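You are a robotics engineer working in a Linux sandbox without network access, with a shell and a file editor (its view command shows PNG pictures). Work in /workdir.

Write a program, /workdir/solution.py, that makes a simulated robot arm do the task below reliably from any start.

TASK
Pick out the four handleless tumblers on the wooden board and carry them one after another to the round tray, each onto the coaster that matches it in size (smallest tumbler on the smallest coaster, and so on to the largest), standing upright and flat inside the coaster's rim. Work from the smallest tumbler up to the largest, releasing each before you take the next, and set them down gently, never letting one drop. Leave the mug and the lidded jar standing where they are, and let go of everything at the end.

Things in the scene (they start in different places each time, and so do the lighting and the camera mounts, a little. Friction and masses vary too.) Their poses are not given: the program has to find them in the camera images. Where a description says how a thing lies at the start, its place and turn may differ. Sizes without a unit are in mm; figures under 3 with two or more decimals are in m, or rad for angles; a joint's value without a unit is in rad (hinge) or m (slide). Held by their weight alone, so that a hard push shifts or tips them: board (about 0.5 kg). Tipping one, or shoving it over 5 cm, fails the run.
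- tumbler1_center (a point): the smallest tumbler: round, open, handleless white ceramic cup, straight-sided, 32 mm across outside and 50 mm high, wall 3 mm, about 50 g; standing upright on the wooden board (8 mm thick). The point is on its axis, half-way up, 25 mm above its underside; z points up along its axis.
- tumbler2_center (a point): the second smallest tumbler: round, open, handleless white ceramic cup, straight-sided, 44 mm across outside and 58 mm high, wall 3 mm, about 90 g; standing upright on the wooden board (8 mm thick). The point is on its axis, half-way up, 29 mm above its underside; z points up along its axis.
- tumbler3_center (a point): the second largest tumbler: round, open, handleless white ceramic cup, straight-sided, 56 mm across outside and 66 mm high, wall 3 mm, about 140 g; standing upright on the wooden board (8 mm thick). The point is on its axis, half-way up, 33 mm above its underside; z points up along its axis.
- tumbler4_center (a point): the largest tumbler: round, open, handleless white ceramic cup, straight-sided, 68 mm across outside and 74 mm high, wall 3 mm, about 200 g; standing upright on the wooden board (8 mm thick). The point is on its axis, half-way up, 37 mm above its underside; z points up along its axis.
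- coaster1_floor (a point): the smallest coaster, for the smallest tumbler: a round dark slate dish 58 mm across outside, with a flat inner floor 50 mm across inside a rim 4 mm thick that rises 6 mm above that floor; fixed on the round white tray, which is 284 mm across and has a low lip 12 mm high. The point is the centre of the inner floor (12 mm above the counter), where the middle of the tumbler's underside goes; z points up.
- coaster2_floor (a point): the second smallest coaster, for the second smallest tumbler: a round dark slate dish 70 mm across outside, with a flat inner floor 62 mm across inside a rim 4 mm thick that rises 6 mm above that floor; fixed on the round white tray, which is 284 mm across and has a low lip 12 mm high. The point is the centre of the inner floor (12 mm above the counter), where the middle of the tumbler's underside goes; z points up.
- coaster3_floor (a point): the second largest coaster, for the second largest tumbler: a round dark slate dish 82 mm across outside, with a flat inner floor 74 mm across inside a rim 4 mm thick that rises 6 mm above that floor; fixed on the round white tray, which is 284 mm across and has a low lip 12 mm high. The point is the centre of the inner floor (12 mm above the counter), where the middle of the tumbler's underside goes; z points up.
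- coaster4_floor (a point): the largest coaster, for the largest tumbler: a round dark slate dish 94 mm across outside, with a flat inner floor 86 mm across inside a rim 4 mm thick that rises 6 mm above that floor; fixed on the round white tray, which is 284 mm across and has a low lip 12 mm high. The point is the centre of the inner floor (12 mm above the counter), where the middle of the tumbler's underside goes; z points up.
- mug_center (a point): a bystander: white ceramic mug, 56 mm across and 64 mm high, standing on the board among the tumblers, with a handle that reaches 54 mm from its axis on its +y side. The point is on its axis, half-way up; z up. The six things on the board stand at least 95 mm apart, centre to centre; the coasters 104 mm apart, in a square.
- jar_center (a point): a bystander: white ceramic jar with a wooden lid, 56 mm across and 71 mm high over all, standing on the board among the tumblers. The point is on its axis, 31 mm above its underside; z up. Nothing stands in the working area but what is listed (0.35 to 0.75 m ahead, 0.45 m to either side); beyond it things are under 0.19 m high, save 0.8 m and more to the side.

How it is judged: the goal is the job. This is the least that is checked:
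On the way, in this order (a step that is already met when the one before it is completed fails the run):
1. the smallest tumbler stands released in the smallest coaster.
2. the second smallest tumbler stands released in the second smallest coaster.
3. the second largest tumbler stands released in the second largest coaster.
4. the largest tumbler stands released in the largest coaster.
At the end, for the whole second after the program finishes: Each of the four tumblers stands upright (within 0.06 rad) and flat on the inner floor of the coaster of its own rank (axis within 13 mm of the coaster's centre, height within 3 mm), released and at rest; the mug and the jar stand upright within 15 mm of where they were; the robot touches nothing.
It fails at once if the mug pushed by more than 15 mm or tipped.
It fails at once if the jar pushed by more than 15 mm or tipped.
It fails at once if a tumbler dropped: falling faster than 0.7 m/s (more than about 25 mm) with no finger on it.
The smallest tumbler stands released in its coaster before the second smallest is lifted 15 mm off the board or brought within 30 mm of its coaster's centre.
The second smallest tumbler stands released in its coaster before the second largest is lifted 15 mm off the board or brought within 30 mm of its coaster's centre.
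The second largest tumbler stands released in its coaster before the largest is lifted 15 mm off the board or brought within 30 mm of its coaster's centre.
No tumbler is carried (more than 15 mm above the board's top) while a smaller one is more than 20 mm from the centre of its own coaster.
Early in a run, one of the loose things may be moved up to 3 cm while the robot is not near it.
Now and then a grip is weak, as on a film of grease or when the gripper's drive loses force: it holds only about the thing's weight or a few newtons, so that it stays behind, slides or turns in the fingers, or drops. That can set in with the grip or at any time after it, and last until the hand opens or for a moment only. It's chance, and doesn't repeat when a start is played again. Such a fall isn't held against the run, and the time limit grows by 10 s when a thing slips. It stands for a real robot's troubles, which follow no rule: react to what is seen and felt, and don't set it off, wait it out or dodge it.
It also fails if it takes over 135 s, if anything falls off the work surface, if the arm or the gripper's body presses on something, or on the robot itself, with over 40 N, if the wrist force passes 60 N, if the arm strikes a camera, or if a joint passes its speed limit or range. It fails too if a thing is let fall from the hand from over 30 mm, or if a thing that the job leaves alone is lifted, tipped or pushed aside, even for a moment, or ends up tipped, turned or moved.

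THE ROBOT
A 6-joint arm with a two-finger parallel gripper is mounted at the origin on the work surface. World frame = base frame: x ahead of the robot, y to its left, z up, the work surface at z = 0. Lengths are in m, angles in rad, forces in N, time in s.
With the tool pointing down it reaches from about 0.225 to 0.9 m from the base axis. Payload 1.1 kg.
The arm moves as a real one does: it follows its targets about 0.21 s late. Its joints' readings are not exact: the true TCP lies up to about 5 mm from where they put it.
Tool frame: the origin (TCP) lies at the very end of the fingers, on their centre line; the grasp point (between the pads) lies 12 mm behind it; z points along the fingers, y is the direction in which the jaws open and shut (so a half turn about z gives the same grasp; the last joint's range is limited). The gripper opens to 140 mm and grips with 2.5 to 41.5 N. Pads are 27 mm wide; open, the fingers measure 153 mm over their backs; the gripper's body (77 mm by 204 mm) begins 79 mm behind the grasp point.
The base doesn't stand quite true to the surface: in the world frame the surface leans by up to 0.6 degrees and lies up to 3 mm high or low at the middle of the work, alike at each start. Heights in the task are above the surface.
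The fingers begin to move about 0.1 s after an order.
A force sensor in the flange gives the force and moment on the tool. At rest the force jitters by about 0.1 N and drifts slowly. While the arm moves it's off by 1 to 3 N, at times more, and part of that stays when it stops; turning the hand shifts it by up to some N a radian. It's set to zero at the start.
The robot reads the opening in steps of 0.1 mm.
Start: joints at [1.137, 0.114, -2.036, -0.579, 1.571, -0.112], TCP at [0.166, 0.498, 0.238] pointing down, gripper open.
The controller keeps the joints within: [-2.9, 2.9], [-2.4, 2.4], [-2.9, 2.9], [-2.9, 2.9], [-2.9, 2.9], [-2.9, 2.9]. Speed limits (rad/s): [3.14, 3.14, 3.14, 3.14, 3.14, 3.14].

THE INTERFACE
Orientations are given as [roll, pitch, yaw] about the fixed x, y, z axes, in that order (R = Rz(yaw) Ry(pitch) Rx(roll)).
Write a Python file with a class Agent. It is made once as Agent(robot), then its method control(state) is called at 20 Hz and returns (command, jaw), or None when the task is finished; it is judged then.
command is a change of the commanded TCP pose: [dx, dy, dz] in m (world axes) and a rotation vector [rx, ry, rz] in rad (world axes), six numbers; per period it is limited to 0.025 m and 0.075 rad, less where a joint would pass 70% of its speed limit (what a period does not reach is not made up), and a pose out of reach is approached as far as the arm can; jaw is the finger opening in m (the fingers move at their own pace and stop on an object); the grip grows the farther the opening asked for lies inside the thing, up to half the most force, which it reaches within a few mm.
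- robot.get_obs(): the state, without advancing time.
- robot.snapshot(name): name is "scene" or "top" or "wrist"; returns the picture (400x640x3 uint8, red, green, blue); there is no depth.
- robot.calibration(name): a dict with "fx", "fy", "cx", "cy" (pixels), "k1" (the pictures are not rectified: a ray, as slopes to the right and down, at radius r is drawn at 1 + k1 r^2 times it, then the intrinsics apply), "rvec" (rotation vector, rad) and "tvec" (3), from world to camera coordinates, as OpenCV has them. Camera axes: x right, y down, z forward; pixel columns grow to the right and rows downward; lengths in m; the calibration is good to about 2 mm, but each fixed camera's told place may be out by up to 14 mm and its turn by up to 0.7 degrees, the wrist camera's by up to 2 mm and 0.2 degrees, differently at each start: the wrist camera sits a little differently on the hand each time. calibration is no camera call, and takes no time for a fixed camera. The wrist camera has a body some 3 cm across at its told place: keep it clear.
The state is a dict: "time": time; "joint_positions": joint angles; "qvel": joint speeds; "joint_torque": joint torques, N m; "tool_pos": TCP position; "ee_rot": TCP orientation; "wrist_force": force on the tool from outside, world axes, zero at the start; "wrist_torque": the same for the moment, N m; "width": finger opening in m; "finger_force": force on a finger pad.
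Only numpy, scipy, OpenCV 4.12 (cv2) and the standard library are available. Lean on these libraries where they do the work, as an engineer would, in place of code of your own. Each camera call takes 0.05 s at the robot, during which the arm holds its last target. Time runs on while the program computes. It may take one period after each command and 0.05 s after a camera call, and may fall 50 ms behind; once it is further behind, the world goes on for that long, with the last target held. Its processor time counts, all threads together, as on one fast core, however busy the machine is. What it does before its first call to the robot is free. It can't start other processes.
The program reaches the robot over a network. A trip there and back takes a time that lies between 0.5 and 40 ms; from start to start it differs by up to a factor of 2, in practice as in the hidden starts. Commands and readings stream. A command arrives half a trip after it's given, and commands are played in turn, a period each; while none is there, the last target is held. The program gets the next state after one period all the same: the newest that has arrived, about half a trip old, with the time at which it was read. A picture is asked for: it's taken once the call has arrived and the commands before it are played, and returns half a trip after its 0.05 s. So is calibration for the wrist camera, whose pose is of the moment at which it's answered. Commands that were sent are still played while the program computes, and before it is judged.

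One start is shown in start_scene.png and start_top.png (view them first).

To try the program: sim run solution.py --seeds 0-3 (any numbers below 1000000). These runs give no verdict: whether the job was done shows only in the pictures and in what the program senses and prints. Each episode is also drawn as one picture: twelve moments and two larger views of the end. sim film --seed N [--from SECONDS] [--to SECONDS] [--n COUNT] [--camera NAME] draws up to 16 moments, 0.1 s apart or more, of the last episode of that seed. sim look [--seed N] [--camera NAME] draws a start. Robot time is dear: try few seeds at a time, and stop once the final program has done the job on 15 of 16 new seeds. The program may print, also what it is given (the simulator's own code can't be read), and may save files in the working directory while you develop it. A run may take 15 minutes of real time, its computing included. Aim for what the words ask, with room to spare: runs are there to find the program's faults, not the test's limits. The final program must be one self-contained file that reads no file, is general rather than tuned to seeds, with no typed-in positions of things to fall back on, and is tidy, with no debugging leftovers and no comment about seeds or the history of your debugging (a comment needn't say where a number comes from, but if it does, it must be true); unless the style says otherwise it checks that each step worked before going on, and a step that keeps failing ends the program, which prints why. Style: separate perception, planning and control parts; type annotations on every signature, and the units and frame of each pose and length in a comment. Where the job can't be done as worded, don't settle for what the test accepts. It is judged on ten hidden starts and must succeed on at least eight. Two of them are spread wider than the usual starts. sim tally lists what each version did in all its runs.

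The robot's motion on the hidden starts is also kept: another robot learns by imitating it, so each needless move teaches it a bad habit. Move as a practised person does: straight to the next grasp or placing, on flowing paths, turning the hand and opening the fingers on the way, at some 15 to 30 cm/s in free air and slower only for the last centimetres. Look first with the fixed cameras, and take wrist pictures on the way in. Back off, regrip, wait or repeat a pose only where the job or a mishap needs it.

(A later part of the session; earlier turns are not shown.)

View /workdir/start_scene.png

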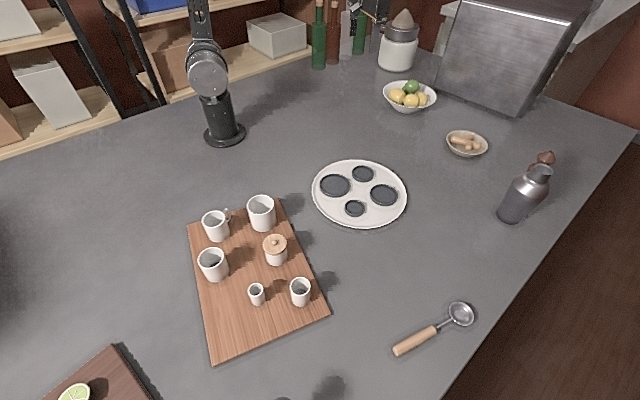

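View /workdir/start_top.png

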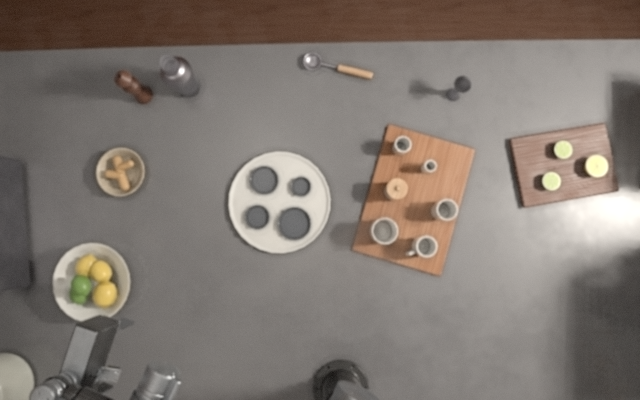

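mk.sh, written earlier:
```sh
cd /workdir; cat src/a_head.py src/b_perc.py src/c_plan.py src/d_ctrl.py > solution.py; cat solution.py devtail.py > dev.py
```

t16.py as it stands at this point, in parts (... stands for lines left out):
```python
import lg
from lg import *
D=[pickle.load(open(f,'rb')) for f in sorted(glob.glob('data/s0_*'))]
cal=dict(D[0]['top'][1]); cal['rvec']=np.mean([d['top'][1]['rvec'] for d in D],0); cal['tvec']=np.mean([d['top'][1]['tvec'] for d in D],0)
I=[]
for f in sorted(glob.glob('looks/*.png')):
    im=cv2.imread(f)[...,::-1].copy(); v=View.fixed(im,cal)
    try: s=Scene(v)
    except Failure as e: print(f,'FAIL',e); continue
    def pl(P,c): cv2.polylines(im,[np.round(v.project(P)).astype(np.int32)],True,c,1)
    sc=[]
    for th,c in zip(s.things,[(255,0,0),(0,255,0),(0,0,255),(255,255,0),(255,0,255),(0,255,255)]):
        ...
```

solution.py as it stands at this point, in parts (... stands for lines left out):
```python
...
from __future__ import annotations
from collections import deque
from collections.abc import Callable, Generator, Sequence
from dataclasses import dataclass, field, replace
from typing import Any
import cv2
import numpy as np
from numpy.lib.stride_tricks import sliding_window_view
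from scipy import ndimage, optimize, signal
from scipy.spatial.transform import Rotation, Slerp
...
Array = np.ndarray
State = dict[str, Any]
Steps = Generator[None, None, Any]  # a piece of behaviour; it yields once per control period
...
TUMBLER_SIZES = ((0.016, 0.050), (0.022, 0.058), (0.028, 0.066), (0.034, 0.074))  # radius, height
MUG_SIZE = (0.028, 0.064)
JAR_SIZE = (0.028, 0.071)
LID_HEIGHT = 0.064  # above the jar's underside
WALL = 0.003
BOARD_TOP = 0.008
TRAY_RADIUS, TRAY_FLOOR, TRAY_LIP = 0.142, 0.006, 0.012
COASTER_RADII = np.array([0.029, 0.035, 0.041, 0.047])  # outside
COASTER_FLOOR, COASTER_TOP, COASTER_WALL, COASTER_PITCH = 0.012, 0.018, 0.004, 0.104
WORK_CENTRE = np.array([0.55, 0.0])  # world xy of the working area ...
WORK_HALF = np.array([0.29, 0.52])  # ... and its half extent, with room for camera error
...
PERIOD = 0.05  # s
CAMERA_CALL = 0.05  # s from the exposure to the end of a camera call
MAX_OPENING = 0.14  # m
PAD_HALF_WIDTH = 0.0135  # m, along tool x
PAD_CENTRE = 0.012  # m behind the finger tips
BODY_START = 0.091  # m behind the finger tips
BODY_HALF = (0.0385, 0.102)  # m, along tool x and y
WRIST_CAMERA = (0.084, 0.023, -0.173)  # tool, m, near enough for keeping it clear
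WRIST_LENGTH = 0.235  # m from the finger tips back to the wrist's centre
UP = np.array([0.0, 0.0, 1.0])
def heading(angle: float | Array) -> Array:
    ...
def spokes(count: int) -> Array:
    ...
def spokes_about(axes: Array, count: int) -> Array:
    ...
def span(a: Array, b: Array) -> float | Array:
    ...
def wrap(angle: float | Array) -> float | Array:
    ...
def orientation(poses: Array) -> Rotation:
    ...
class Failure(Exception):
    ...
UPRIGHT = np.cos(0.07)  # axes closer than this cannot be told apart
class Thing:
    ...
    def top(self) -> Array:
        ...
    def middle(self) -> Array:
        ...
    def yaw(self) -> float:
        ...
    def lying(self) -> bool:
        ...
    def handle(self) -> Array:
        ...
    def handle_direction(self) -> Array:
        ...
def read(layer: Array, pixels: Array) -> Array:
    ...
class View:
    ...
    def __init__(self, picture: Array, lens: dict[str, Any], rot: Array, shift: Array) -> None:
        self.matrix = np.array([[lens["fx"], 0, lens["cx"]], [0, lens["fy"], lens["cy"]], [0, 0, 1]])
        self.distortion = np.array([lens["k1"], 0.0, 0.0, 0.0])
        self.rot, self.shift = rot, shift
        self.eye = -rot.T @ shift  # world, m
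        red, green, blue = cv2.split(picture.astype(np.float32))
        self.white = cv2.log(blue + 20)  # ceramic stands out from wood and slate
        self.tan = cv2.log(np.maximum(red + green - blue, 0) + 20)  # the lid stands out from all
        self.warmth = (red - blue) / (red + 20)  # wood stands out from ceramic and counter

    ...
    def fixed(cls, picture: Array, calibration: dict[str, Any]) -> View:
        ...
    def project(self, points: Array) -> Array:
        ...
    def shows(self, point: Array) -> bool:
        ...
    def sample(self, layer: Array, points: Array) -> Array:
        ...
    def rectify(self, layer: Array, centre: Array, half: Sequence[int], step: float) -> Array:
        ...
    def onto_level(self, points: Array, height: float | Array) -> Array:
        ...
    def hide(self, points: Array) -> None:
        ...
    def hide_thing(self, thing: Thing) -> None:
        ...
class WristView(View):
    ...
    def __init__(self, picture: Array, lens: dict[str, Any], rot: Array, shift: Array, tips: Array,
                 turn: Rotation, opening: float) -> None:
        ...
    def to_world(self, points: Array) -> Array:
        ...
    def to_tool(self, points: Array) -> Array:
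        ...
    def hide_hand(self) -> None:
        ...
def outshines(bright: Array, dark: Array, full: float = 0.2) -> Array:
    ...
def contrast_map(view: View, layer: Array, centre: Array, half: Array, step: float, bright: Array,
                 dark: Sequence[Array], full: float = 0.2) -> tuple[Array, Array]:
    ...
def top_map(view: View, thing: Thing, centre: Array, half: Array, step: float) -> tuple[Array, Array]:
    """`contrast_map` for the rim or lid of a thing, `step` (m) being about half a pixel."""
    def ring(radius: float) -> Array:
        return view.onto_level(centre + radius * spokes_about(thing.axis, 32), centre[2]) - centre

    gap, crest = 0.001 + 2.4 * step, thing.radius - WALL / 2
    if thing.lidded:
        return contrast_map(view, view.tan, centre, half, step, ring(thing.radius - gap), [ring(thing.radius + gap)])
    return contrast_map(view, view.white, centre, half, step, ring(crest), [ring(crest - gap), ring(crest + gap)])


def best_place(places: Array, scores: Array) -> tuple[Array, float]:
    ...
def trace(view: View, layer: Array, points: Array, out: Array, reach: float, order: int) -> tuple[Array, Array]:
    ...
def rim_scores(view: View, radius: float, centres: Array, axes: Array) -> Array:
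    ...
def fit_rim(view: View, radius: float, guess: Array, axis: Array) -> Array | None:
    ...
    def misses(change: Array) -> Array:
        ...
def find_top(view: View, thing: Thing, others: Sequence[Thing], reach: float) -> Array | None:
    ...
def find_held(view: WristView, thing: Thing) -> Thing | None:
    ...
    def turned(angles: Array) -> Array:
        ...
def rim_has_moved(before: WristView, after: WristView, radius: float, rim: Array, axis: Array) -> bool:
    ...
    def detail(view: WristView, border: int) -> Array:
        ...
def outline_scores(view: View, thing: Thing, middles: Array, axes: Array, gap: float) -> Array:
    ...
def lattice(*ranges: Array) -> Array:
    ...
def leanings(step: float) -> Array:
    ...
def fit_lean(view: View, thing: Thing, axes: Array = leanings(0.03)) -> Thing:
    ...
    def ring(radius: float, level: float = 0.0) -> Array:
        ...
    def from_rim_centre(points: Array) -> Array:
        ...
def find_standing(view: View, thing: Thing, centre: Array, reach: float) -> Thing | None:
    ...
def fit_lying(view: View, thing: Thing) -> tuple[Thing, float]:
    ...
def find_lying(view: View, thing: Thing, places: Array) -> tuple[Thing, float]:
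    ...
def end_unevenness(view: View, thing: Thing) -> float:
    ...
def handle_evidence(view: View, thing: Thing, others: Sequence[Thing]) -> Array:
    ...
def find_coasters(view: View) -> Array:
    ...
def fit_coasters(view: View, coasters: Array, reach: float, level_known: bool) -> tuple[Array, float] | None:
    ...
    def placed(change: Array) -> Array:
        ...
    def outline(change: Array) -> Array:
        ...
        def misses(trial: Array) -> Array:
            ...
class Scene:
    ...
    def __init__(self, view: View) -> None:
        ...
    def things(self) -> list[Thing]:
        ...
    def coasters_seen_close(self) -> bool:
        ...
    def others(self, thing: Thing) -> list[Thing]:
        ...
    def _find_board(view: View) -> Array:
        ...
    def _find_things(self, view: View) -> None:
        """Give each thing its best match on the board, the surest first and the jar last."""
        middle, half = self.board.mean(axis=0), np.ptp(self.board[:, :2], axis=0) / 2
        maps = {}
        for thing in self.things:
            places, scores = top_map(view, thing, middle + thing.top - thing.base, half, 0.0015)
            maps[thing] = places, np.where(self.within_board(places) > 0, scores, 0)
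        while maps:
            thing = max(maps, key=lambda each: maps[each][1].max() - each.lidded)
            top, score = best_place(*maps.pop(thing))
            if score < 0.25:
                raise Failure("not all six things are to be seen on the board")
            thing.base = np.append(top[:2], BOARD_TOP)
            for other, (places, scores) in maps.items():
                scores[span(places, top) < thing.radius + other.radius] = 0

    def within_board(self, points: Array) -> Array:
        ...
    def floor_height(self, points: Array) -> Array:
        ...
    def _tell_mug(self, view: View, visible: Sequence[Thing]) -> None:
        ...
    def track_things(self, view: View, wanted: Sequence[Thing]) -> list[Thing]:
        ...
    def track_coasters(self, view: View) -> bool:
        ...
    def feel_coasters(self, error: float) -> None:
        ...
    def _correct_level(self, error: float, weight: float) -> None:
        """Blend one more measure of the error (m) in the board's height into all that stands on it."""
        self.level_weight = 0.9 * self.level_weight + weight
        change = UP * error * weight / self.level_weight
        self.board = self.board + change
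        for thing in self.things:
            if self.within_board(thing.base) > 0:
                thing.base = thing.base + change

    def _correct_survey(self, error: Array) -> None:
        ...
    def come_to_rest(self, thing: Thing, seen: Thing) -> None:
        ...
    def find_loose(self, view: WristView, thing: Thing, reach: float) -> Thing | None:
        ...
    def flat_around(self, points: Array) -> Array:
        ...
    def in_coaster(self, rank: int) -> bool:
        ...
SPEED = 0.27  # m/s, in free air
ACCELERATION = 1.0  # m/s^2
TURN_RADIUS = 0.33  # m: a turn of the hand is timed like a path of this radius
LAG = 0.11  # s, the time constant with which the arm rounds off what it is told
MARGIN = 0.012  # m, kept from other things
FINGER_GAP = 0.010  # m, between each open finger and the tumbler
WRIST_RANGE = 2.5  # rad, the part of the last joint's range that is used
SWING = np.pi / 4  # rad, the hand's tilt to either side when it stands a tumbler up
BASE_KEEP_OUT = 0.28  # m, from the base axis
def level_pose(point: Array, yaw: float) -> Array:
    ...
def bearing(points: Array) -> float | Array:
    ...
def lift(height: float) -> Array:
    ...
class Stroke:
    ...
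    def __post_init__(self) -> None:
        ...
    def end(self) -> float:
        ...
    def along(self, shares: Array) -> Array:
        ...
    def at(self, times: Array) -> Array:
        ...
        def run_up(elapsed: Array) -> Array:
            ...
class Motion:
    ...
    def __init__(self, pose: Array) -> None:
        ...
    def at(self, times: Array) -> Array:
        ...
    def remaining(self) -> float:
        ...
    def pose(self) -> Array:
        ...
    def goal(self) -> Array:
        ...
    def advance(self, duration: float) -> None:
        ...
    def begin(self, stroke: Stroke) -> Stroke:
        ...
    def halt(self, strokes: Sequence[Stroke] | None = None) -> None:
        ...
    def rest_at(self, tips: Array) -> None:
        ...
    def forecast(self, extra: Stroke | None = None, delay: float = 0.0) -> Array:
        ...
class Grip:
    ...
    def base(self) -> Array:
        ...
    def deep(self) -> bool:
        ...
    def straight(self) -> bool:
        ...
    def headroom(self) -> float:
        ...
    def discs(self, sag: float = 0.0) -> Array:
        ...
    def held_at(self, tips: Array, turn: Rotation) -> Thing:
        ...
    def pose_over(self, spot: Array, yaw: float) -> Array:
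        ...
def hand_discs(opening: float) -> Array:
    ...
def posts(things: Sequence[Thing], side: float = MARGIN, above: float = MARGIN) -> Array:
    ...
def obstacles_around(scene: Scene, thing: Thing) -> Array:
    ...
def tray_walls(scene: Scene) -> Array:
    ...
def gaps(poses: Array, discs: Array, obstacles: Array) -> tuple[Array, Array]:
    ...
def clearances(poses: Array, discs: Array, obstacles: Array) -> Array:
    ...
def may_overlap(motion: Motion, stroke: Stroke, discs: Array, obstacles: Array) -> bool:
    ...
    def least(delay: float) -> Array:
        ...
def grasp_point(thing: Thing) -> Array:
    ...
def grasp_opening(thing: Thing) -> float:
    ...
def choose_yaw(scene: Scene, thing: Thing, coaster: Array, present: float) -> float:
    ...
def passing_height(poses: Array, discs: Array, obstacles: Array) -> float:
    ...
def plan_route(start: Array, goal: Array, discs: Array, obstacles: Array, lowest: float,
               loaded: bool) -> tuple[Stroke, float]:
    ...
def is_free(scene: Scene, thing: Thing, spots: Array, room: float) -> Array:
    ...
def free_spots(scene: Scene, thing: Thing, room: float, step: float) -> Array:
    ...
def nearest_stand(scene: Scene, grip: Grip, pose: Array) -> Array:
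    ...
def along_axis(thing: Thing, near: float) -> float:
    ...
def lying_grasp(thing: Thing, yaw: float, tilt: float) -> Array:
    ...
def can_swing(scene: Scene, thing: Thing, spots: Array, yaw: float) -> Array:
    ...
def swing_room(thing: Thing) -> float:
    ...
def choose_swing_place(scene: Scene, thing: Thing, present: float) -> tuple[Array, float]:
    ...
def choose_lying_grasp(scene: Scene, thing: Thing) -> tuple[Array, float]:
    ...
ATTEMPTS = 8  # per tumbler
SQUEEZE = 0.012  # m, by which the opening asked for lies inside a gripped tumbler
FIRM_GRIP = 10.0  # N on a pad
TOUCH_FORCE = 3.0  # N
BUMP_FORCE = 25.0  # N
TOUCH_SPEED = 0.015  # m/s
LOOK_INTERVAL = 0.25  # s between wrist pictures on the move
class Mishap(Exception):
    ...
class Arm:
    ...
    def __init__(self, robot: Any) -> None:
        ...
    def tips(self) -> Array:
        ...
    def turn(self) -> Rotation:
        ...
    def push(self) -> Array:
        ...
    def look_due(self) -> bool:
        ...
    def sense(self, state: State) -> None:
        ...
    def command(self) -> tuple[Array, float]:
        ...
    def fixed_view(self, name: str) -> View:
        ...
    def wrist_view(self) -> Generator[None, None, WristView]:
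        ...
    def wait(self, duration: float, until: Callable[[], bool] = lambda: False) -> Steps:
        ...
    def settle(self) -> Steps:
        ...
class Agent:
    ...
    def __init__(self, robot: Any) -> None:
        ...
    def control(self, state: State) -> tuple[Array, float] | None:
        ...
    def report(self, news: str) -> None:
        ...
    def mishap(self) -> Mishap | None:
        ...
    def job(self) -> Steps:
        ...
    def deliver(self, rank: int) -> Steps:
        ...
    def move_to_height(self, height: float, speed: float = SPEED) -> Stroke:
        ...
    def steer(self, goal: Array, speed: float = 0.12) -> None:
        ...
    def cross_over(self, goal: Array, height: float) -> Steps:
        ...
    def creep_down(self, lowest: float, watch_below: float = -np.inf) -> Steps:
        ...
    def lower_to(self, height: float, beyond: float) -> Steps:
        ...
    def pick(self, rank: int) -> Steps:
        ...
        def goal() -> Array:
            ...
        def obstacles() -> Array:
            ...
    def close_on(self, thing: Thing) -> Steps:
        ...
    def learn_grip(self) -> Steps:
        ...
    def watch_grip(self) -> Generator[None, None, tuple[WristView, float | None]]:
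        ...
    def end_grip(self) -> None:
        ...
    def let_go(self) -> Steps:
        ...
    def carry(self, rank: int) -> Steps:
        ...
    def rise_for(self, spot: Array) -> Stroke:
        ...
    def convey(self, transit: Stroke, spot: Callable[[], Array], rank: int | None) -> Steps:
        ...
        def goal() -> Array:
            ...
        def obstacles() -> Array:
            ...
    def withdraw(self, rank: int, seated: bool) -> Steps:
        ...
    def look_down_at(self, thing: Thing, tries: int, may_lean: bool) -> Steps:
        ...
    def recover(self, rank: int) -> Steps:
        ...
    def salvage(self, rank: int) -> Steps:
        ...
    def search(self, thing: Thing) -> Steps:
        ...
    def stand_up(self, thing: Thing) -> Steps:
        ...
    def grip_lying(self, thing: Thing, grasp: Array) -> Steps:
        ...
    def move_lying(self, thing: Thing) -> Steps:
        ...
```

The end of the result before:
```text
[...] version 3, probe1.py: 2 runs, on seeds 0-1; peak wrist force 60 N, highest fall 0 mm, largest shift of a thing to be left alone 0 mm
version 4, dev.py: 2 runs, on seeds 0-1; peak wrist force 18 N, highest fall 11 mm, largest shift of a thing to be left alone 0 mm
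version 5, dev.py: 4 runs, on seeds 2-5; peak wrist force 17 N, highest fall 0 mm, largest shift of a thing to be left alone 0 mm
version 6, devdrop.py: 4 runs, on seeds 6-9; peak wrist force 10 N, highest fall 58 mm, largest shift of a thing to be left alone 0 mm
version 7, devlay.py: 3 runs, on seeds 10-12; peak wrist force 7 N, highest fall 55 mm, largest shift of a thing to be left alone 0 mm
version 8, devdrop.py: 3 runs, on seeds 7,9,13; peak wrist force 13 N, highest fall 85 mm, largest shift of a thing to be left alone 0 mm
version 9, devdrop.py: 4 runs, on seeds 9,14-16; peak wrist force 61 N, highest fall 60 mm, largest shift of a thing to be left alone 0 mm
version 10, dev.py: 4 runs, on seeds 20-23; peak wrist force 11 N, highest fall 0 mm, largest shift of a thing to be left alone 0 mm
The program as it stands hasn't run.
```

```bash
cd /workdir && sed -n 228,400p src/b_perc.py; cat lg.py
```

```bash
cd /workdir && cat > t17.py <<'E'
import lg
from lg import *
D=[pickle.load(open(f,'rb')) for f in sorted(glob.glob('data/s0_*'))]
cal=dict(D[0]['top'][1]); cal['rvec']=np.mean([d['top'][1]['rvec'] for d in D],0); cal['tvec']=np.mean([d['top'][1]['tvec'] for d in D],0)
I=[]
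for n in [1017,1020,1000,1003,1005,1018,1025,1028,1042,1043,1001,1002]:
    im=cv2.imread(f'looks/{n}.png')[...,::-1].copy(); v=View.fixed(im,cal); s=Scene(v)
    c=v.project(s.board.mean(0)).astype(int)
    I.append(cv2.resize(im[c[1]-55:c[1]+55,c[0]-55:c[0]+55],None,fx=4,fy=4,interpolation=cv2.INTER_CUBIC))
sheet(I,4)
E
python3 t17.py
```

View /workdir/m.png

```text
        eye = view.eye - guess - change @ directions[:len(change)]
        return np.linalg.norm(eye - rays * ((eye @ axis) / (rays @ axis))[:, None], axis=1) - crest

    for unknowns, needed in ((3, 48), (2, 24)):
        fit = optimize.least_squares(misses, np.zeros(unknowns), loss="cauchy", f_scale=0.0004,
                                     x_scale=0.001, max_nfev=12)
        if np.sum(np.abs(fit.fun) < 0.0008) >= needed:
            return guess + fit.x @ directions[:unknowns]
    return None


def find_top(view: View, thing: Thing, others: Sequence[Thing], reach: float) -> Array | None:
    """Centre (world, m) of a thing's rim or lid in a wrist view, within `reach` (m) of its place."""
    if not view.shows(thing.top):
        return None
    tries = [(0.005, 0.5), (reach, 0.45), (0.005, 0.3)] if thing.seen_close else [(reach, 0.45)]
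    for half, needed in tries:  # a rim half in shade will do only where it is expected
        places, scores = top_map(view, thing, thing.top, np.full(2, half), 0.001)
        for other in others:
            scores[span(places, other.top) < thing.radius + other.radius - 0.01] = 0
        top, score = best_place(places, scores)
        if thing.lidded and score > 0.75:
            return top
        rim = fit_rim(view, thing.radius, top, thing.axis) if score > needed and not thing.lidded else None
        if rim is not None and abs(rim[2] - thing.top[2]) < 0.018:
            return rim
    return None


def find_held(view: WristView, thing: Thing) -> Thing | None:
    """A tumbler that has slid or turned between the pads since it was where `thing` is."""
    across, jaws, along = view.turn.as_matrix().T
    depth = -view.to_tool(thing.top)[2]

    def turned(angles: Array) -> Array:
        return Rotation.from_rotvec(np.outer(angles, jaws)).apply(thing.axis)

    changes = lattice(np.arange(-0.015, depth + 0.004, 0.002), np.arange(-0.012, 0.0121, 0.0015),
                      np.linspace(-0.45, 0.45, 7))  # slide (m), shift across the pads (m), turn (rad)
    tops, axes = thing.top + np.outer(changes[:, 0], along) + np.outer(changes[:, 1], across), turned(changes[:, 2])
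    scores = rim_scores(view, thing.radius, tops, axes) - 0.15 * np.abs(changes[:, 2]) - 8 * np.abs(changes[:, 1])
    best = np.argmax(scores)
    top = fit_rim(view, thing.radius, tops[best], axes[best]) if scores[best] > 0.38 else None
    if top is None:
        return None
    swung = -(top - thing.top) @ across / max(-view.to_tool(top)[2] - PAD_CENTRE, 0.015)  # rad, as the rim tells
    return fit_lean(view, replace(thing, base=top - thing.axis * thing.height),
                    turned(np.linspace(0, np.clip(1.4 * swung, -0.5, 0.5), 16)))


def rim_has_moved(before: WristView, after: WristView, radius: float, rim: Array, axis: Array) -> bool:
    """Whether a held tumbler's rim (centre in tool, m; axis in tool) looks displaced between two views."""
    reach, margin = 14, 3  # pixels
    ring = before.project(before.to_world(rim) + radius * spokes_about(before.turn.apply(axis), 32))
    left, top = np.floor(ring.min(axis=0)).astype(int) - margin
    right, bottom = np.ceil(ring.max(axis=0)).astype(int) + margin
    mask = np.zeros((bottom - top, right - left), np.uint8)
    cv2.fillConvexPoly(mask, np.round(ring - [left, top]).astype(np.int32), 1)

    def detail(view: WristView, border: int) -> Array:
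        patch = cv2.getRectSubPix(view.grey, (right - left + 2 * border, bottom - top + 2 * border),
                                  ((left + right - 1) / 2, (top + bottom - 1) / 2))
        return np.tanh((cv2.GaussianBlur(patch, None, 0.8) - cv2.GaussianBlur(patch, None, 2.5)) / 0.05)

    match = cv2.matchTemplate(detail(after, reach), detail(before, 0), cv2.TM_CCORR_NORMED, mask=mask)
    in_place = match[reach - 1:reach + 2, reach - 1:reach + 2].max()
    return bool(in_place < 0.35 or in_place < match.max() - 0.03)


def outline_scores(view: View, thing: Thing, middles: Array, axes: Array, gap: float) -> Array:
    """How well, from 0 to 1, the outline of a tumbler shows within `gap` (m) when it has each of
    the given middles (world, m) and axes."""
    middles, axes = middles[:, None], axes[:, None]
    along = np.sum((view.eye - middles) * axes, axis=-1, keepdims=True)
    front = view.eye - middles - along * axes
    distance = np.linalg.norm(front, axis=-1, keepdims=True) + 1e-9
    front = front / distance
    flank = np.cross(axes, front)
    graze = np.arccos(np.minimum(thing.radius / distance, 1))  # where the line of sight touches the wall

    side, arc = np.linspace(-0.4, 0.4, 6)[:, None], np.linspace(-0.8, 0.8, 6)[:, None]
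    angles = [sign * graze + 0 * side for sign in (-1, 1)]
    angles += [np.where(sign * along > thing.height / 2, np.pi + (np.pi - graze) * arc, graze * arc)
               for sign in (-1, 1)]
    angles = np.concatenate(angles, axis=1)
    shares = np.vstack([side, side, 0 * arc - 0.5, 0 * arc + 0.5])
    out = front * np.cos(angles) + flank * np.sin(angles)
    points = middles + thing.radius * out + thing.height * shares * axes
    normals = np.cross(np.where(np.abs(shares) < 0.5, axes, np.cross(axes, out)), points - view.eye)
    normals *= gap / np.linalg.norm(normals, axis=-1, keepdims=True)
    one, other = (view.project(points + sign * normals).astype(np.float32) for sign in (-1, 1))
    step = sum(np.abs(read(layer, one) - read(layer, other)) for layer in (view.white, view.warmth))
    return np.nan_to_num(np.tanh(step / 0.12)).mean(axis=1)


def lattice(*ranges: Array) -> Array:
    """Every combination of one value from each range, as rows."""
    return np.stack(np.meshgrid(*ranges), axis=-1).reshape(-1, len(ranges))


def leanings(step: float) -> Array:
    """Unit axes (world), `step` (rad) apart, that a tumbler perched on an edge can have."""
    angles = step * np.arange(-int(0.46 / step), int(0.46 / step) + 1)
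    return Rotation.from_rotvec(lattice(angles, angles, np.zeros(1))).apply(UP)


def fit_lean(view: View, thing: Thing, axes: Array = leanings(0.03)) -> Thing:
    """A tumbler whose rim is known, with that one of the axes (world) which the place of its foot
    shows: as a dark seam seen through the opening, or as an outline beside it."""
    out, feet = spokes_about(axes, 32), (thing.top - axes * thing.height)[:, None]

    def ring(radius: float, level: float = 0.0) -> Array:
        return feet + level * axes[:, None] + radius * out

    def from_rim_centre(points: Array) -> Array:
        return span(view.onto_level(points, thing.top[2]), thing.top)

    inner, outer = thing.radius - WALL, thing.radius
    floor, seam, wall = (view.sample(view.white, ring(inner + gap, 0.004)) for gap in (-0.0035, 0.0, 0.0035))
    body, beside = (view.sample(view.white, ring(outer + gap)) for gap in (-0.002, 0.002))
    inside = from_rim_centre(ring(inner, 0.004)) < inner - 0.006
    outside = from_rim_centre(ring(outer)) > outer + 0.003
    evidence = (inside * (np.tanh((np.minimum(floor, wall) - seam) / 0.06) - 0.1)
                + outside * (np.tanh(np.abs(body - beside) / 0.15) - 0.5))
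    unchanged = axes @ thing.axis > UPRIGHT
    best = np.argmax(np.nan_to_num(evidence).mean(axis=1) + 0.05 * unchanged)
    axis = axes[best]
    return thing if unchanged[best] else replace(thing, base=thing.top - axis * thing.height, axis=axis)


def find_standing(view: View, thing: Thing, centre: Array, reach: float) -> Thing | None:
    """A tumbler that stands, perhaps leaning, with its rim within `reach` (m) of `centre` (world, m)."""
    thing = replace(thing, axis=UP)
    top, _ = best_place(*top_map(view, thing, centre, np.full(2, reach), 0.001))
    tops = view.onto_level(top + lattice(*[np.linspace(-0.003, 0.003, 5)] * 2, np.zeros(1))[:, None],
                           top[2] + np.array([-0.008, 0.0, 0.008])).reshape(-1, 3)
    axes = leanings(0.2)
    tops, axes = np.repeat(tops, len(axes), axis=0), np.tile(axes, (len(tops), 1))
    scores = rim_scores(view, thing.radius, tops, axes)
    best = np.argmax(scores)
    rim = fit_rim(view, thing.radius, tops[best], axes[best]) if scores[best] > 0.62 else None
    return None if rim is None else replace(thing, base=rim - UP * thing.height)


def fit_lying(view: View, thing: Thing) -> tuple[Thing, float]:
    """A lying tumbler placed more exactly, and how well it shows from 0 to 1."""
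    changes = lattice(*[np.arange(-2, 3)] * 3) * [0.002, 0.002, 0.08]  # x, y (m) and heading (rad)
    for scale, gap in ((1.0, 0.0022), (0.5, 0.0016), (0.25, 0.0012)):
        middles = thing.middle + scale * changes * [1, 1, 0]
        axes = heading(thing.yaw + scale * changes[:, 2])
        scores = outline_scores(view, thing, middles, axes, gap)
        best = np.argmax(scores)
        thing = replace(thing, base=middles[best] - axes[best] * thing.height / 2, axis=axes[best])
    return thing, float(scores[best])


def find_lying(view: View, thing: Thing, places: Array) -> tuple[Thing, float]:
    """The best match for a lying tumbler with its middle near one of the places (world, m), and
    its score from 0 to 1.  Which end is the open one is left undecided."""
    body = places[:, None] + 0.6 * thing.radius * spokes(8)
    counter = np.nanpercentile(view.white[::8, ::8], 25)
    ceramic = (view.sample(view.white, body) > counter + 0.1) & (view.sample(view.warmth, body) < 0.18)
    places = places[ceramic.mean(axis=1) > 0.7]
    if len(places) == 0:
        return thing, 0.0
    axes = spokes(28)[:14]
    scores = np.array([outline_scores(view, thing, places, np.tile(axis, (len(places), 1)), 0.003) for axis in axes])
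    fits = []
    for _ in range(12):
        turn, place = np.unravel_index(np.argmax(scores), scores.shape)
        base = places[place] - axes[turn] * thing.height / 2
        fits.append(fit_lying(view, replace(thing, base=base, axis=axes[turn])))
        scores[np.ix_(np.abs(axes @ axes[turn]) > 0.95, span(places, places[place]) < 0.008)] = 0
import pickle,glob,sys,cv2,numpy as np
exec(open('/workdir/solution.py').read())
np.set_printoptions(precision=4,suppress=True,linewidth=220)
def load(key):
    f=open([x for x in glob.glob('/workdir/data/r_*.pkl')+glob.glob('/workdir/data/keep/r_*.pkl') if key in x][0],'rb'); E=[]
    while True:
        try: E.append(pickle.load(f))
        except Exception: break
    rows=[];pics=[];cal={};S={}
    for i,e in enumerate(E):
        if e[0] in('state','obs'): S[e[1]['time']]=e[1]; last=e[1]
        if e[0]=='state': st=e[1]
        if e[0]=='cmd': rows.append((st,*e[1:]))
        if e[0]=='cal': cal[e[1]]=e[2]
        if e[0]=='pic' and i+1<len(E): pics.append(dict(n=e[1],im=e[2],t=E[i+1][1]['time']-.05 if e[1]=='wrist' else last['time'],row=len(rows)))
    return rows,pics,cal,S
def img(p): return np.load(p['im'] if __import__('os').path.exists(p['im']) else p['im'].replace('data/','data/keep/')) if isinstance(p['im'],str) else p['im']
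def view(p,cal,S):
    if p['n']!='wrist': return View.fixed(img(p),cal[p['n']]),None,None
    T=np.array(sorted(S)); P=np.array([S[t]['tool_pos'] for t in T]); Q=Slerp(T,Rotation.from_euler('xyz',[S[t]['ee_rot'] for t in T]))
    c=cal['wrist']; C=Rotation.from_rotvec(c['rvec']); mt=C*Q(T[0]); ms=C.apply(P[0])+c['tvec']
    tips=np.array([np.interp(p['t'],T,P[:,i]) for i in range(3)]); turn=Q(p['t']); rot=(mt*turn.inv()).as_matrix()
    v=WristView(img(p),c,rot,ms-rot@tips,tips,turn,np.interp(p['t'],T,[S[t]['width'] for t in T])); return v,tips,turn
def sheet(I,n=4,name='/workdir/m.png'):
    I=I+[I[0]*0]*(-len(I)%n); cv2.imwrite(name,np.vstack([np.hstack(I[i:i+n]) for i in range(0,len(I),n)])[...,::-1])
if __name__=='__main__':
    rows,pics,cal,S=load(sys.argv[1]); a,b=map(float,sys.argv[2:4])
    for st,pose,jaw,cpu,rim,*_ in rows:
        if a<=st['time']<=b: print(f"{st['time']:.2f}",pose,st['tool_pos'],f"{jaw:.3f} {st['width']:.4f} {st['finger_force']:.1f}",st['wrist_force'].round(1),f'{cpu:.3f}')
    I=[]
    for p in pics:
        if a<=p['t']<=b:
            im=img(p).copy(); im=im[80:380,100:500].copy() if p['n']=='wrist' else cv2.resize(im,(400,300)); cv2.putText(im,f"{p['t']:.2f}",(5,20),0,.6,(0,255,0),2); I.append(im)
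    if I: sheet(I[:20])
```

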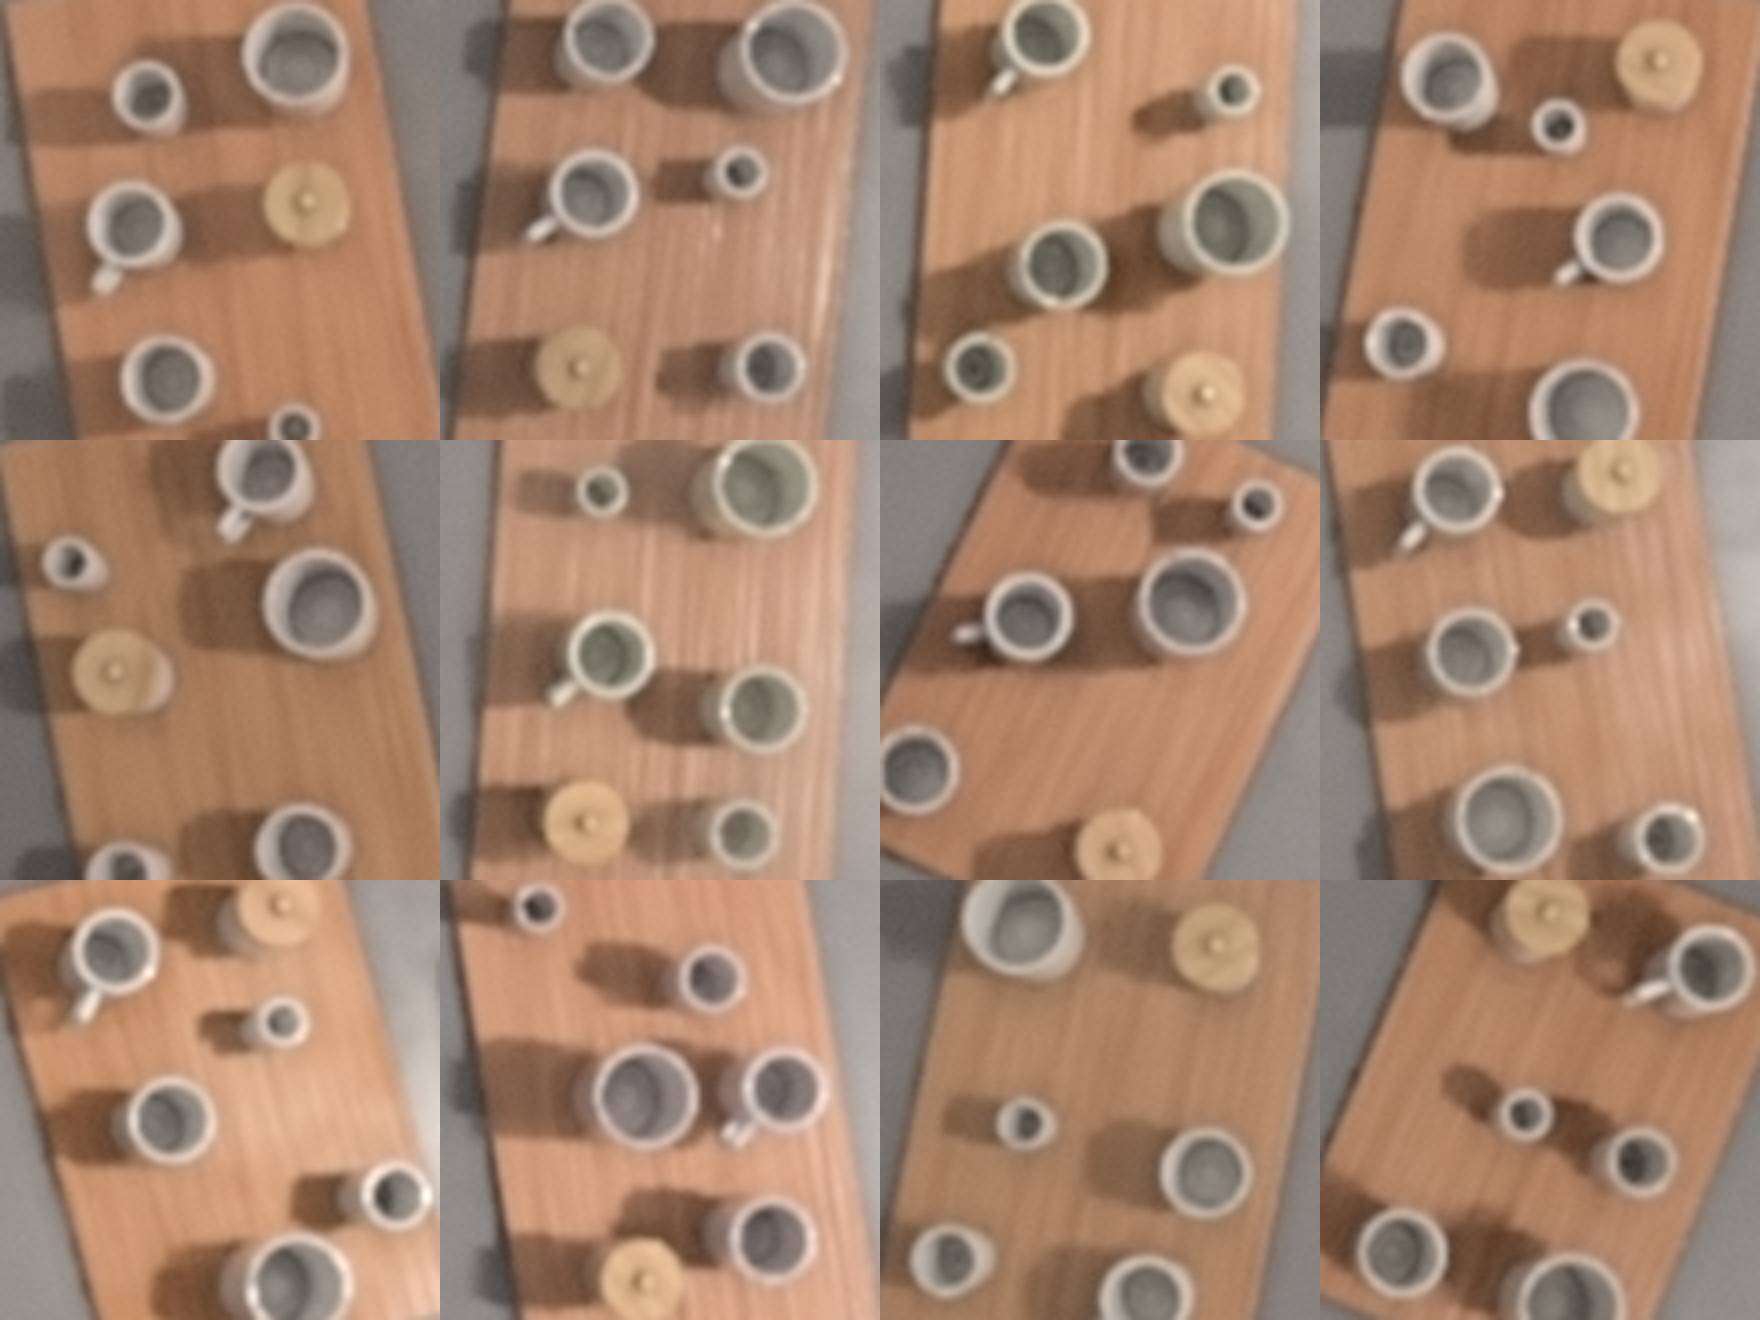

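```bash
cd /workdir && cat > t18.py <<'E'
import lg
from lg import *
D=[pickle.load(open(f,'rb')) for f in sorted(glob.glob('data/s0_*'))]
cal=dict(D[0]['top'][1]); cal['rvec']=np.mean([d['top'][1]['rvec'] for d in D],0); cal['tvec']=np.mean([d['top'][1]['tvec'] for d in D],0)
R={}
for f in sorted(glob.glob('looks/*.png')):
    im=cv2.imread(f)[...,::-1].copy(); v=View.fixed(im,cal); s=Scene(v); th=s.jar
    r,g,b=cv2.split(im.astype(np.float32)); y=2*np.log(g+20)-np.log(r+20)-np.log(b+20); tan=v.tan.copy()
    L=dict(y2=2*y,y3=3*y,y4=4*y,mix=3*y+.5*tan,mix2=3*y+tan,mix3=2*y+tan,mix4=4*y+.5*tan)
    ref=None
    for k,l in L.items():
        v.tan=l.astype(np.float32)
        P,S=top_map(v,th,s.board.mean(0)+th.top-th.base,np.ptp(s.board[:,:2],axis=0)/2,.0015)
        S[s.within_board(P)<0.015]=0
        for o in s.things[:5]: S[span(P,o.top)<o.radius+th.radius]=0
        p,a=best_place(P,S)
        if ref is None: ref=p
        a=S[span(P,ref)<.005].max(); S[span(P,ref)<.056]=0
        R.setdefault(k,[]).append((a,a-S.max()))
for k,x in R.items():
    x=np.array(x); print(k,np.sort(x[:,0])[:6].round(2),np.sort(x[:,1])[:8].round(2),np.median(x,0).round(2))
E
python3 t18.py
```

```text
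y2 [0.12 0.15 0.15 0.16 0.19 0.22] [0.01 0.02 0.06 0.08 0.09 0.13 0.14 0.15] [0.42 0.37]
y3 [0.18 0.22 0.23 0.24 0.29 0.32] [0.02 0.03 0.09 0.13 0.14 0.2  0.21 0.23] [0.64 0.56]
y4 [0.24 0.29 0.3  0.32 0.39 0.43] [0.02 0.04 0.12 0.18 0.2  0.26 0.28 0.3 ] [0.85 0.73]
mix [0.54 0.59 0.67 0.68 0.7  0.76] [-0.03  0.1   0.17  0.18  0.25  0.29  0.32  0.37] [0.98 0.52]
mix2 [0.66 0.77 0.81 0.89 0.94 0.94] [-0.3   0.08  0.18  0.19  0.24  0.24  0.26  0.26] [1.   0.38]
mix3 [0.64 0.72 0.74 0.81 0.88 0.89] [-0.31 -0.    0.16  0.18  0.24  0.24  0.25  0.25] [1.   0.36]
mix4 [0.58 0.62 0.72 0.75 0.76 0.85] [-0.02  0.12  0.19  0.26  0.28  0.33  0.38  0.42] [1.   0.54]
```

```bash
cd /workdir && cat > t18.py <<'E'
import lg
from lg import *
D=[pickle.load(open(f,'rb')) for f in sorted(glob.glob('data/s0_*'))]
cal=dict(D[0]['top'][1]); cal['rvec']=np.mean([d['top'][1]['rvec'] for d in D],0); cal['tvec']=np.mean([d['top'][1]['tvec'] for d in D],0)
R={};I=[];F=sorted(glob.glob('looks/*.png'))
for f in F:
    im=cv2.imread(f)[...,::-1].copy(); v=View.fixed(im,cal); s=Scene(v); th=s.jar
    r,g,b=cv2.split(im.astype(np.float32)); y=2*np.log(g+20)-np.log(r+20)-np.log(b+20); tan=v.tan.copy()
    L=dict(mix4=4*y+.5*tan,mix=3*y+.5*tan,mix2=3*y+tan,mix3=2*y+tan,mix5=4*y+tan)
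    ref=None
    for k,l in L.items():
        l=l.astype(np.float32)
        wood=np.nanmedian(v.sample(l,np.linspace(np.linspace(s.board[0],s.board[1],20),np.linspace(s.board[3],s.board[2],20),20)))
        v.tan=np.maximum(l,wood)
        P,S=top_map(v,th,s.board.mean(0)+th.top-th.base,np.ptp(s.board[:,:2],axis=0)/2,.0015)
        S[s.within_board(P)<0.015]=0
        for o in s.things[:5]: S[span(P,o.top)<o.radius+th.radius]=0
        p,a=best_place(P,S)
        if ref is None: ref=p; c=v.project(p).astype(int); I.append(cv2.resize(im[c[1]-20:c[1]+20,c[0]-20:c[0]+20],None,fx=3,fy=3))
        a=S[span(P,ref)<.005].max(); S[span(P,ref)<.056]=0
        R.setdefault(k,[]).append((a,a-S.max()))
for k,x in R.items():
    x=np.array(x); print(k,np.sort(x[:,0])[:6].round(2),np.sort(x[:,1])[:8].round(2),np.median(x,0).round(2),[F[i][6:-4] for i in np.argsort(x[:,1])[:4]])
sheet(I,11)
E
python3 t18.py
```

View /workdir/m.png

```text
mix4 [0.48 0.62 0.74 0.76 0.84 0.86] [0.28 0.39 0.54 0.59 0.64 0.65 0.68 0.68] [1.   0.84] ['1057', '1037', '1032', '1042']
mix [0.43 0.6  0.64 0.67 0.74 0.76] [0.27 0.42 0.5  0.5  0.57 0.61 0.65 0.65] [0.98 0.83] ['1057', '1037', '1042', '1032']
mix2 [0.71 0.81 0.9  0.95 0.95 0.96] [0.5  0.57 0.6  0.61 0.62 0.63 0.68 0.68] [1.   0.76] ['1057', '1027', '1042', '1005']
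mix3 [0.67 0.7  0.82 0.89 0.9  0.91] [0.48 0.48 0.54 0.56 0.64 0.66 0.66 0.68] [1.   0.76] ['1042', '1057', '1027', '1005']
mix5 [0.77 0.89 0.96 0.97 0.98 0.99] [0.51 0.57 0.58 0.6  0.64 0.65 0.65 0.66] [1.   0.76] ['1057', '1007', '1027', '1051']
```

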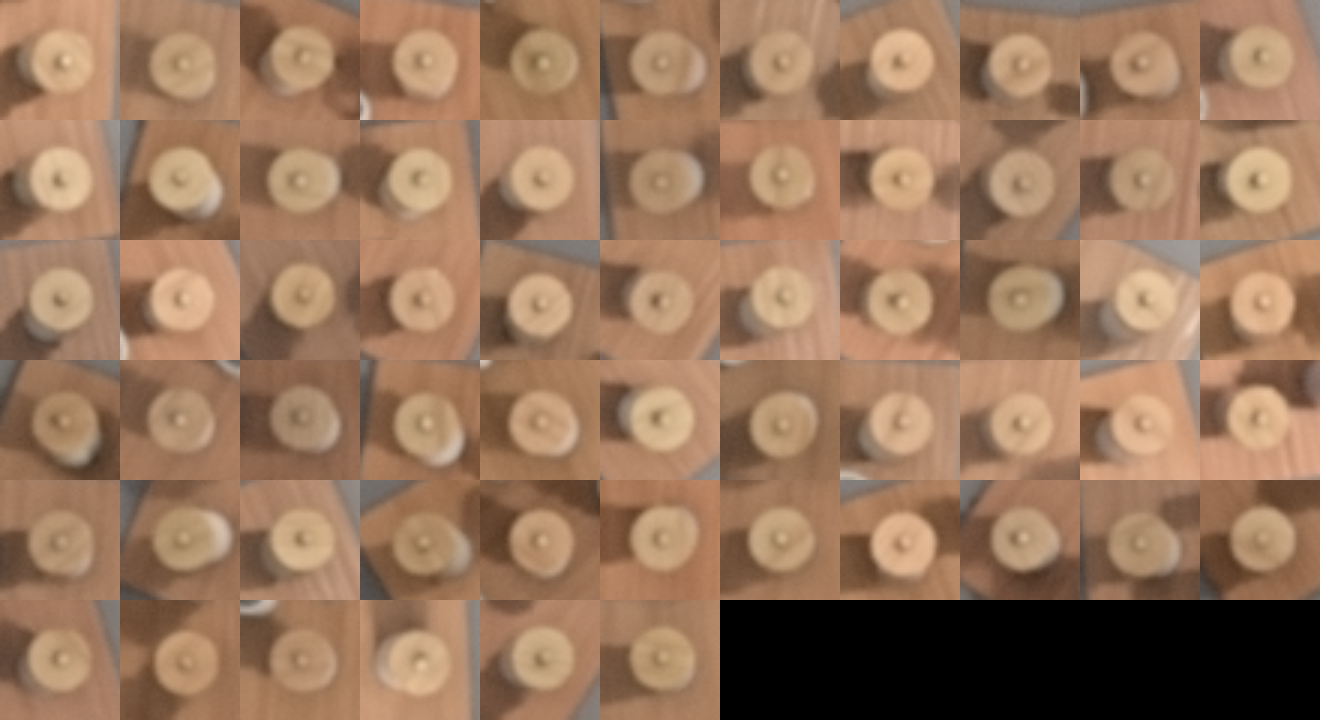

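```bash
cd /workdir && python3 - <<'E'
p='src/b_perc.py'; s=open(p).read()
s=s.replace("""        self.tan = cv2.log(np.maximum(red + green - blue, 0) + 20)  # the lid stands out from all
""","""        yellow = cv2.log((green + 20) ** 2 / (red + 20)) - self.white
        self.tan = cv2.log(np.maximum(red + green - blue, 0) + 20) + 4 * yellow  # the lid stands out from all
""")
s=s.replace("""        return contrast_map(view, view.tan, centre, half, step, ring(thing.radius - gap), [ring(thing.radius + gap)])
""","""        places, scores = contrast_map(view, view.tan, centre, half, step, ring(thing.radius - gap),
                                      [ring(thing.radius + gap)])
        return places, ndimage.gaussian_filter(scores, 1.5)  # gives the flat peak a summit
""")
s=s.replace("""        maps = {}
        for thing in self.things:
            places, scores = top_map(view, thing, middle""","""        wood = view.sample(view.tan, np.linspace(np.linspace(*self.board[[0, 1]]), np.linspace(*self.board[[3, 2]])))
        view.tan = np.maximum(view.tan, np.nanmedian(wood))  # evens out shadows and the board's edge
        maps = {}
        for thing in self.things:
            places, scores = top_map(view, thing, middle""")
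open(p,'w').write(s)
E
cp solution.py old_solution.py; sh mk.sh; python3 t16.py | awk '{print}' | cut -c1-110; ls data/r_*.pkl data/keep/r_*.pkl
```

```text
1000 [0.49 0.48 0.52 0.6  0.51 0.89] handle 0.4 0.07 board [0.26 0.37] coast 0.78 0.97 gap 0.038
1001 [0.43 0.44 0.57 0.46 0.53 0.81] handle 0.4 0.04 board [0.27 0.38] coast 0.57 0.92 gap 0.037
1002 [0.47 0.49 0.46 0.67 0.39 0.82] handle 0.4 0.03 board [0.26 0.38] coast 0.8 1.04 gap 0.044
1003 [0.52 0.48 0.44 0.52 0.5  0.84] handle 0.4 0.09 board [0.27 0.38] coast 0.73 1.16 gap 0.036
1004 [0.38 0.39 0.38 0.35 0.45 0.71] handle 0.4 0.1 board [0.26 0.38] coast 0.79 1.24 gap 0.033
1005 [0.38 0.37 0.51 0.53 0.41 0.66] handle 0.29 0.04 board [0.27 0.38] coast 0.67 1.17 gap 0.038
1006 [0.51 0.51 0.53 0.52 0.53 0.77] handle 0.4 0.08 board [0.26 0.38] coast 0.72 1.08 gap 0.037
1007 [0.56 0.4  0.58 0.63 0.49 0.6 ] handle 0.38 0.04 board [0.26 0.38] coast 0.73 0.94 gap 0.036
1008 [0.46 0.43 0.46 0.59 0.4  0.76] handle 0.4 0.06 board [0.26 0.37] coast 0.81 1.21 gap 0.04
1009 [0.45 0.43 0.55 0.42 0.41 0.76] handle 0.4 0.02 board [0.27 0.38] coast 0.8 1.29 gap 0.034
1010 [0.42 0.51 0.58 0.6  0.53 0.88] handle 0.4 0.06 board [0.26 0.38] coast 0.64 0.94 gap 0.035
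1011 [0.47 0.47 0.46 0.66 0.49 0.75] handle 0.36 0.08 board [0.26 0.38] coast 0.74 0.96 gap 0.036
1012 [0.38 0.37 0.45 0.51 0.44 0.72] handle 0.39 0.06 board [0.26 0.38] coast 0.75 1.11 gap 0.039
1013 [0.46 0.37 0.54 0.56 0.42 0.84] handle 0.4 0.03 board [0.27 0.38] coast 0.68 1.04 gap 0.036
1014 [0.42 0.47 0.57 0.59 0.46 0.79] handle 0.4 0.04 board [0.26 0.38] coast 0.79 1.07 gap 0.036
1015 [0.5  0.53 0.54 0.49 0.49 0.81] handle 0.4 0.08 board [0.26 0.38] coast 0.75 1.14 gap 0.031
1016 [0.36 0.24 0.29 0.43 0.33 0.78] handle 0.4 0.03 board [0.26 0.37] coast 0.64 1.02 gap 0.035
1017 [0.47 0.35 0.5  0.48 0.33 0.83] handle 0.4 0.03 board [0.26 0.38] coast 0.63 1.02 gap 0.036
1018 [0.45 0.26 0.39 0.47 0.48 0.9 ] handle 0.38 0.04 board [0.26 0.37] coast 0.79 1.15 gap 0.033
1019 [0.51 0.52 0.62 0.6  0.61 0.77] handle 0.4 0.04 board [0.26 0.38] coast 0.64 0.94 gap 0.042
1020 [0.44 0.41 0.47 0.55 0.52 0.81] handle 0.4 0.05 board [0.26 0.38] coast 0.72 1.03 gap 0.033
1021 [0.49 0.48 0.49 0.61 0.53 0.77] handle 0.4 0.07 board [0.27 0.38] coast 0.71 0.96 gap 0.036
1022 [0.5  0.59 0.58 0.61 0.53 0.78] handle 0.4 0.02 board [0.26 0.38] coast 0.73 1.15 gap 0.034
1023 [0.5  0.45 0.47 0.57 0.46 0.87] handle 0.3 0.04 board [0.26 0.38] coast 0.78 1.17 gap 0.036
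1024 [0.52 0.37 0.45 0.57 0.33 0.86] handle 0.37 0.04 board [0.26 0.37] coast 0.7 1.02 gap 0.043
1025 [0.45 0.43 0.53 0.62 0.48 0.76] handle 0.4 0.03 board [0.26 0.38] coast 0.78 1.11 gap 0.036
1026 [0.46 0.52 0.56 0.63 0.49 0.77] handle 0.4 0.03 board [0.26 0.37] coast 0.76 1.07 gap 0.039
1027 [0.51 0.43 0.46 0.62 0.49 0.65] handle 0.4 0.07 board [0.26 0.38] coast 0.66 0.8 gap 0.028
1028 [0.41 0.45 0.55 0.52 0.51 0.84] handle 0.4 0.05 board [0.26 0.38] coast 0.7 1.04 gap 0.044
1029 [0.46 0.48 0.53 0.55 0.48 0.89] handle 0.4 0.03 board [0.27 0.38] coast 0.62 0.93 gap 0.034
1030 [0.5  0.5  0.42 0.46 0.51 0.83] handle 0.4 0.04 board [0.26 0.38] coast 0.6 0.98 gap 0.036
1031 [0.52 0.37 0.53 0.54 0.49 0.82] handle 0.39 0.05 board [0.26 0.37] coast 0.68 0.96 gap 0.038
1032 [0.53 0.52 0.54 0.58 0.5  0.68] handle 0.4 0.06 board [0.26 0.38] coast 0.74 1.05 gap 0.04
1033 [0.5  0.43 0.53 0.51 0.4  0.77] handle 0.4 0.06 board [0.27 0.38] coast 0.76 1.26 gap 0.057
1034 [0.47 0.37 0.52 0.47 0.34 0.81] handle 0.39 0.03 board [0.26 0.38] coast 0.71 1.04 gap 0.033
1035 [0.47 0.45 0.49 0.41 0.51 0.8 ] handle 0.4 0.07 board [0.26 0.38] coast 0.66 1.09 gap 0.035
1036 [0.53 0.47 0.45 0.46 0.5  0.79] handle 0.4 0.07 board [0.27 0.38] coast 0.62 0.87 gap 0.039
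1037 [0.4  0.37 0.23 0.51 0.21 0.65] handle 0.4 0.09 board [0.26 0.38] coast 0.75 1.13 gap 0.03
1038 [0.5  0.57 0.54 0.6  0.51 0.78] handle 0.4 0.03 board [0.26 0.38] coast 0.77 1.0 gap 0.041
1039 [0.45 0.41 0.42 0.35 0.26 0.76] handle 0.4 0.02 board [0.26 0.37] coast 0.75 1.14 gap 0.037
1040 [0.54 0.49 0.52 0.54 0.48 0.81] handle 0.4 0.02 board [0.26 0.38] coast 0.71 1.09 gap 0.034
1041 [0.33 0.39 0.45 0.45 0.41 0.81] handle 0.4 0.05 board [0.26 0.37] coast 0.66 0.88 gap 0.038
1042 [0.44 0.36 0.53 0.56 0.47 0.58] handle 0.4 0.05 board [0.26 0.38] coast 0.74 0.9 gap 0.034
1043 [0.5  0.45 0.47 0.53 0.34 0.75] handle 0.15 0.07 board [0.26 0.37] coast 0.75 0.94 gap 0.036
1044 [0.47 0.47 0.49 0.44 0.47 0.82] handle 0.4 0.04 board [0.26 0.38] coast 0.76 1.24 gap 0.033
1045 [0.44 0.28 0.4  0.27 0.29 0.78] handle 0.4 0.05 board [0.26 0.37] coast 0.77 1.2 gap 0.031
1046 [0.36 0.51 0.56 0.49 0.45 0.83] handle 0.39 0.08 board [0.27 0.38] coast 0.74 1.08 gap 0.054
1047 [0.46 0.34 0.45 0.55 0.41 0.78] handle 0.23 0.06 board [0.26 0.38] coast 0.75 1.19 gap 0.028
1048 [0.44 0.4  0.47 0.53 0.4  0.82] handle 0.4 0.03 board [0.26 0.38] coast 0.81 1.34 gap 0.038
1049 [0.41 0.31 0.49 0.49 0.26 0.83] handle 0.4 0.02 board [0.26 0.38] coast 0.77 1.21 gap 0.039
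1050 [0.36 0.34 0.46 0.48 0.41 0.79] handle 0.4 0.05 board [0.26 0.38] coast 0.77 1.21 gap 0.043
1051 [0.54 0.5  0.5  0.67 0.48 0.66] handle 0.4 0.04 board [0.27 0.38] coast 0.8 1.18 gap 0.048
1052 [0.4  0.39 0.36 0.43 0.36 0.86] handle 0.4 0.08 board [0.26 0.37] coast 0.82 1.33 gap 0.037
1053 [0.49 0.49 0.52 0.45 0.45 0.83] handle 0.39 0.02 board [0.27 0.38] coast 0.52 0.77 gap 0.037
1054 [0.5  0.48 0.44 0.54 0.41 0.7 ] handle 0.4 0.1 board [0.26 0.37] coast 0.66 1.21 gap 0.042
1055 [0.54 0.53 0.51 0.62 0.43 0.79] handle 0.4 0.05 board [0.27 0.38] coast 0.71 1.02 gap 0.031
1056 [0.51 0.5  0.55 0.56 0.46 0.68] handle 0.4 0.03 board [0.26 0.38] coast 0.66 1.01 gap 0.03
1057 [0.42 0.37 0.3  0.32 0.32 0.46] handle 0.4 0.03 board [0.26 0.37] coast 0.73 1.16 gap 0.032
1058 [0.33 0.23 0.38 0.44 0.32 0.82] handle 0.4 0.03 board [0.26 0.37] coast 0.69 0.83 gap 0.036
1059 [0.39 0.45 0.45 0.47 0.34 0.84] handle 0.39 0.03 board [0.26 0.38] coast 0.72 0.97 gap 0.042
23 [0.41 0.35 0.45 0.39 0.37 0.8 ] handle 0.15 0.07 board [0.26 0.37] coast 0.67 1.3 gap 0.034
data/keep/r_1799224917097402177.pkl
data/keep/r_1799224917118492632.pkl
data/keep/r_1799224917121110514.pkl
data/keep/r_1799224917124929546.pkl
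data/keep/r_1799225107537528130.pkl
data/keep/r_1799225107542860494.pkl
data/keep/r_1799225107648599049.pkl
data/r_1799226421787818514.pkl
data/r_1799226421790660786.pkl
data/r_1799226421794895559.pkl
data/r_1799226421841180552.pkl
```

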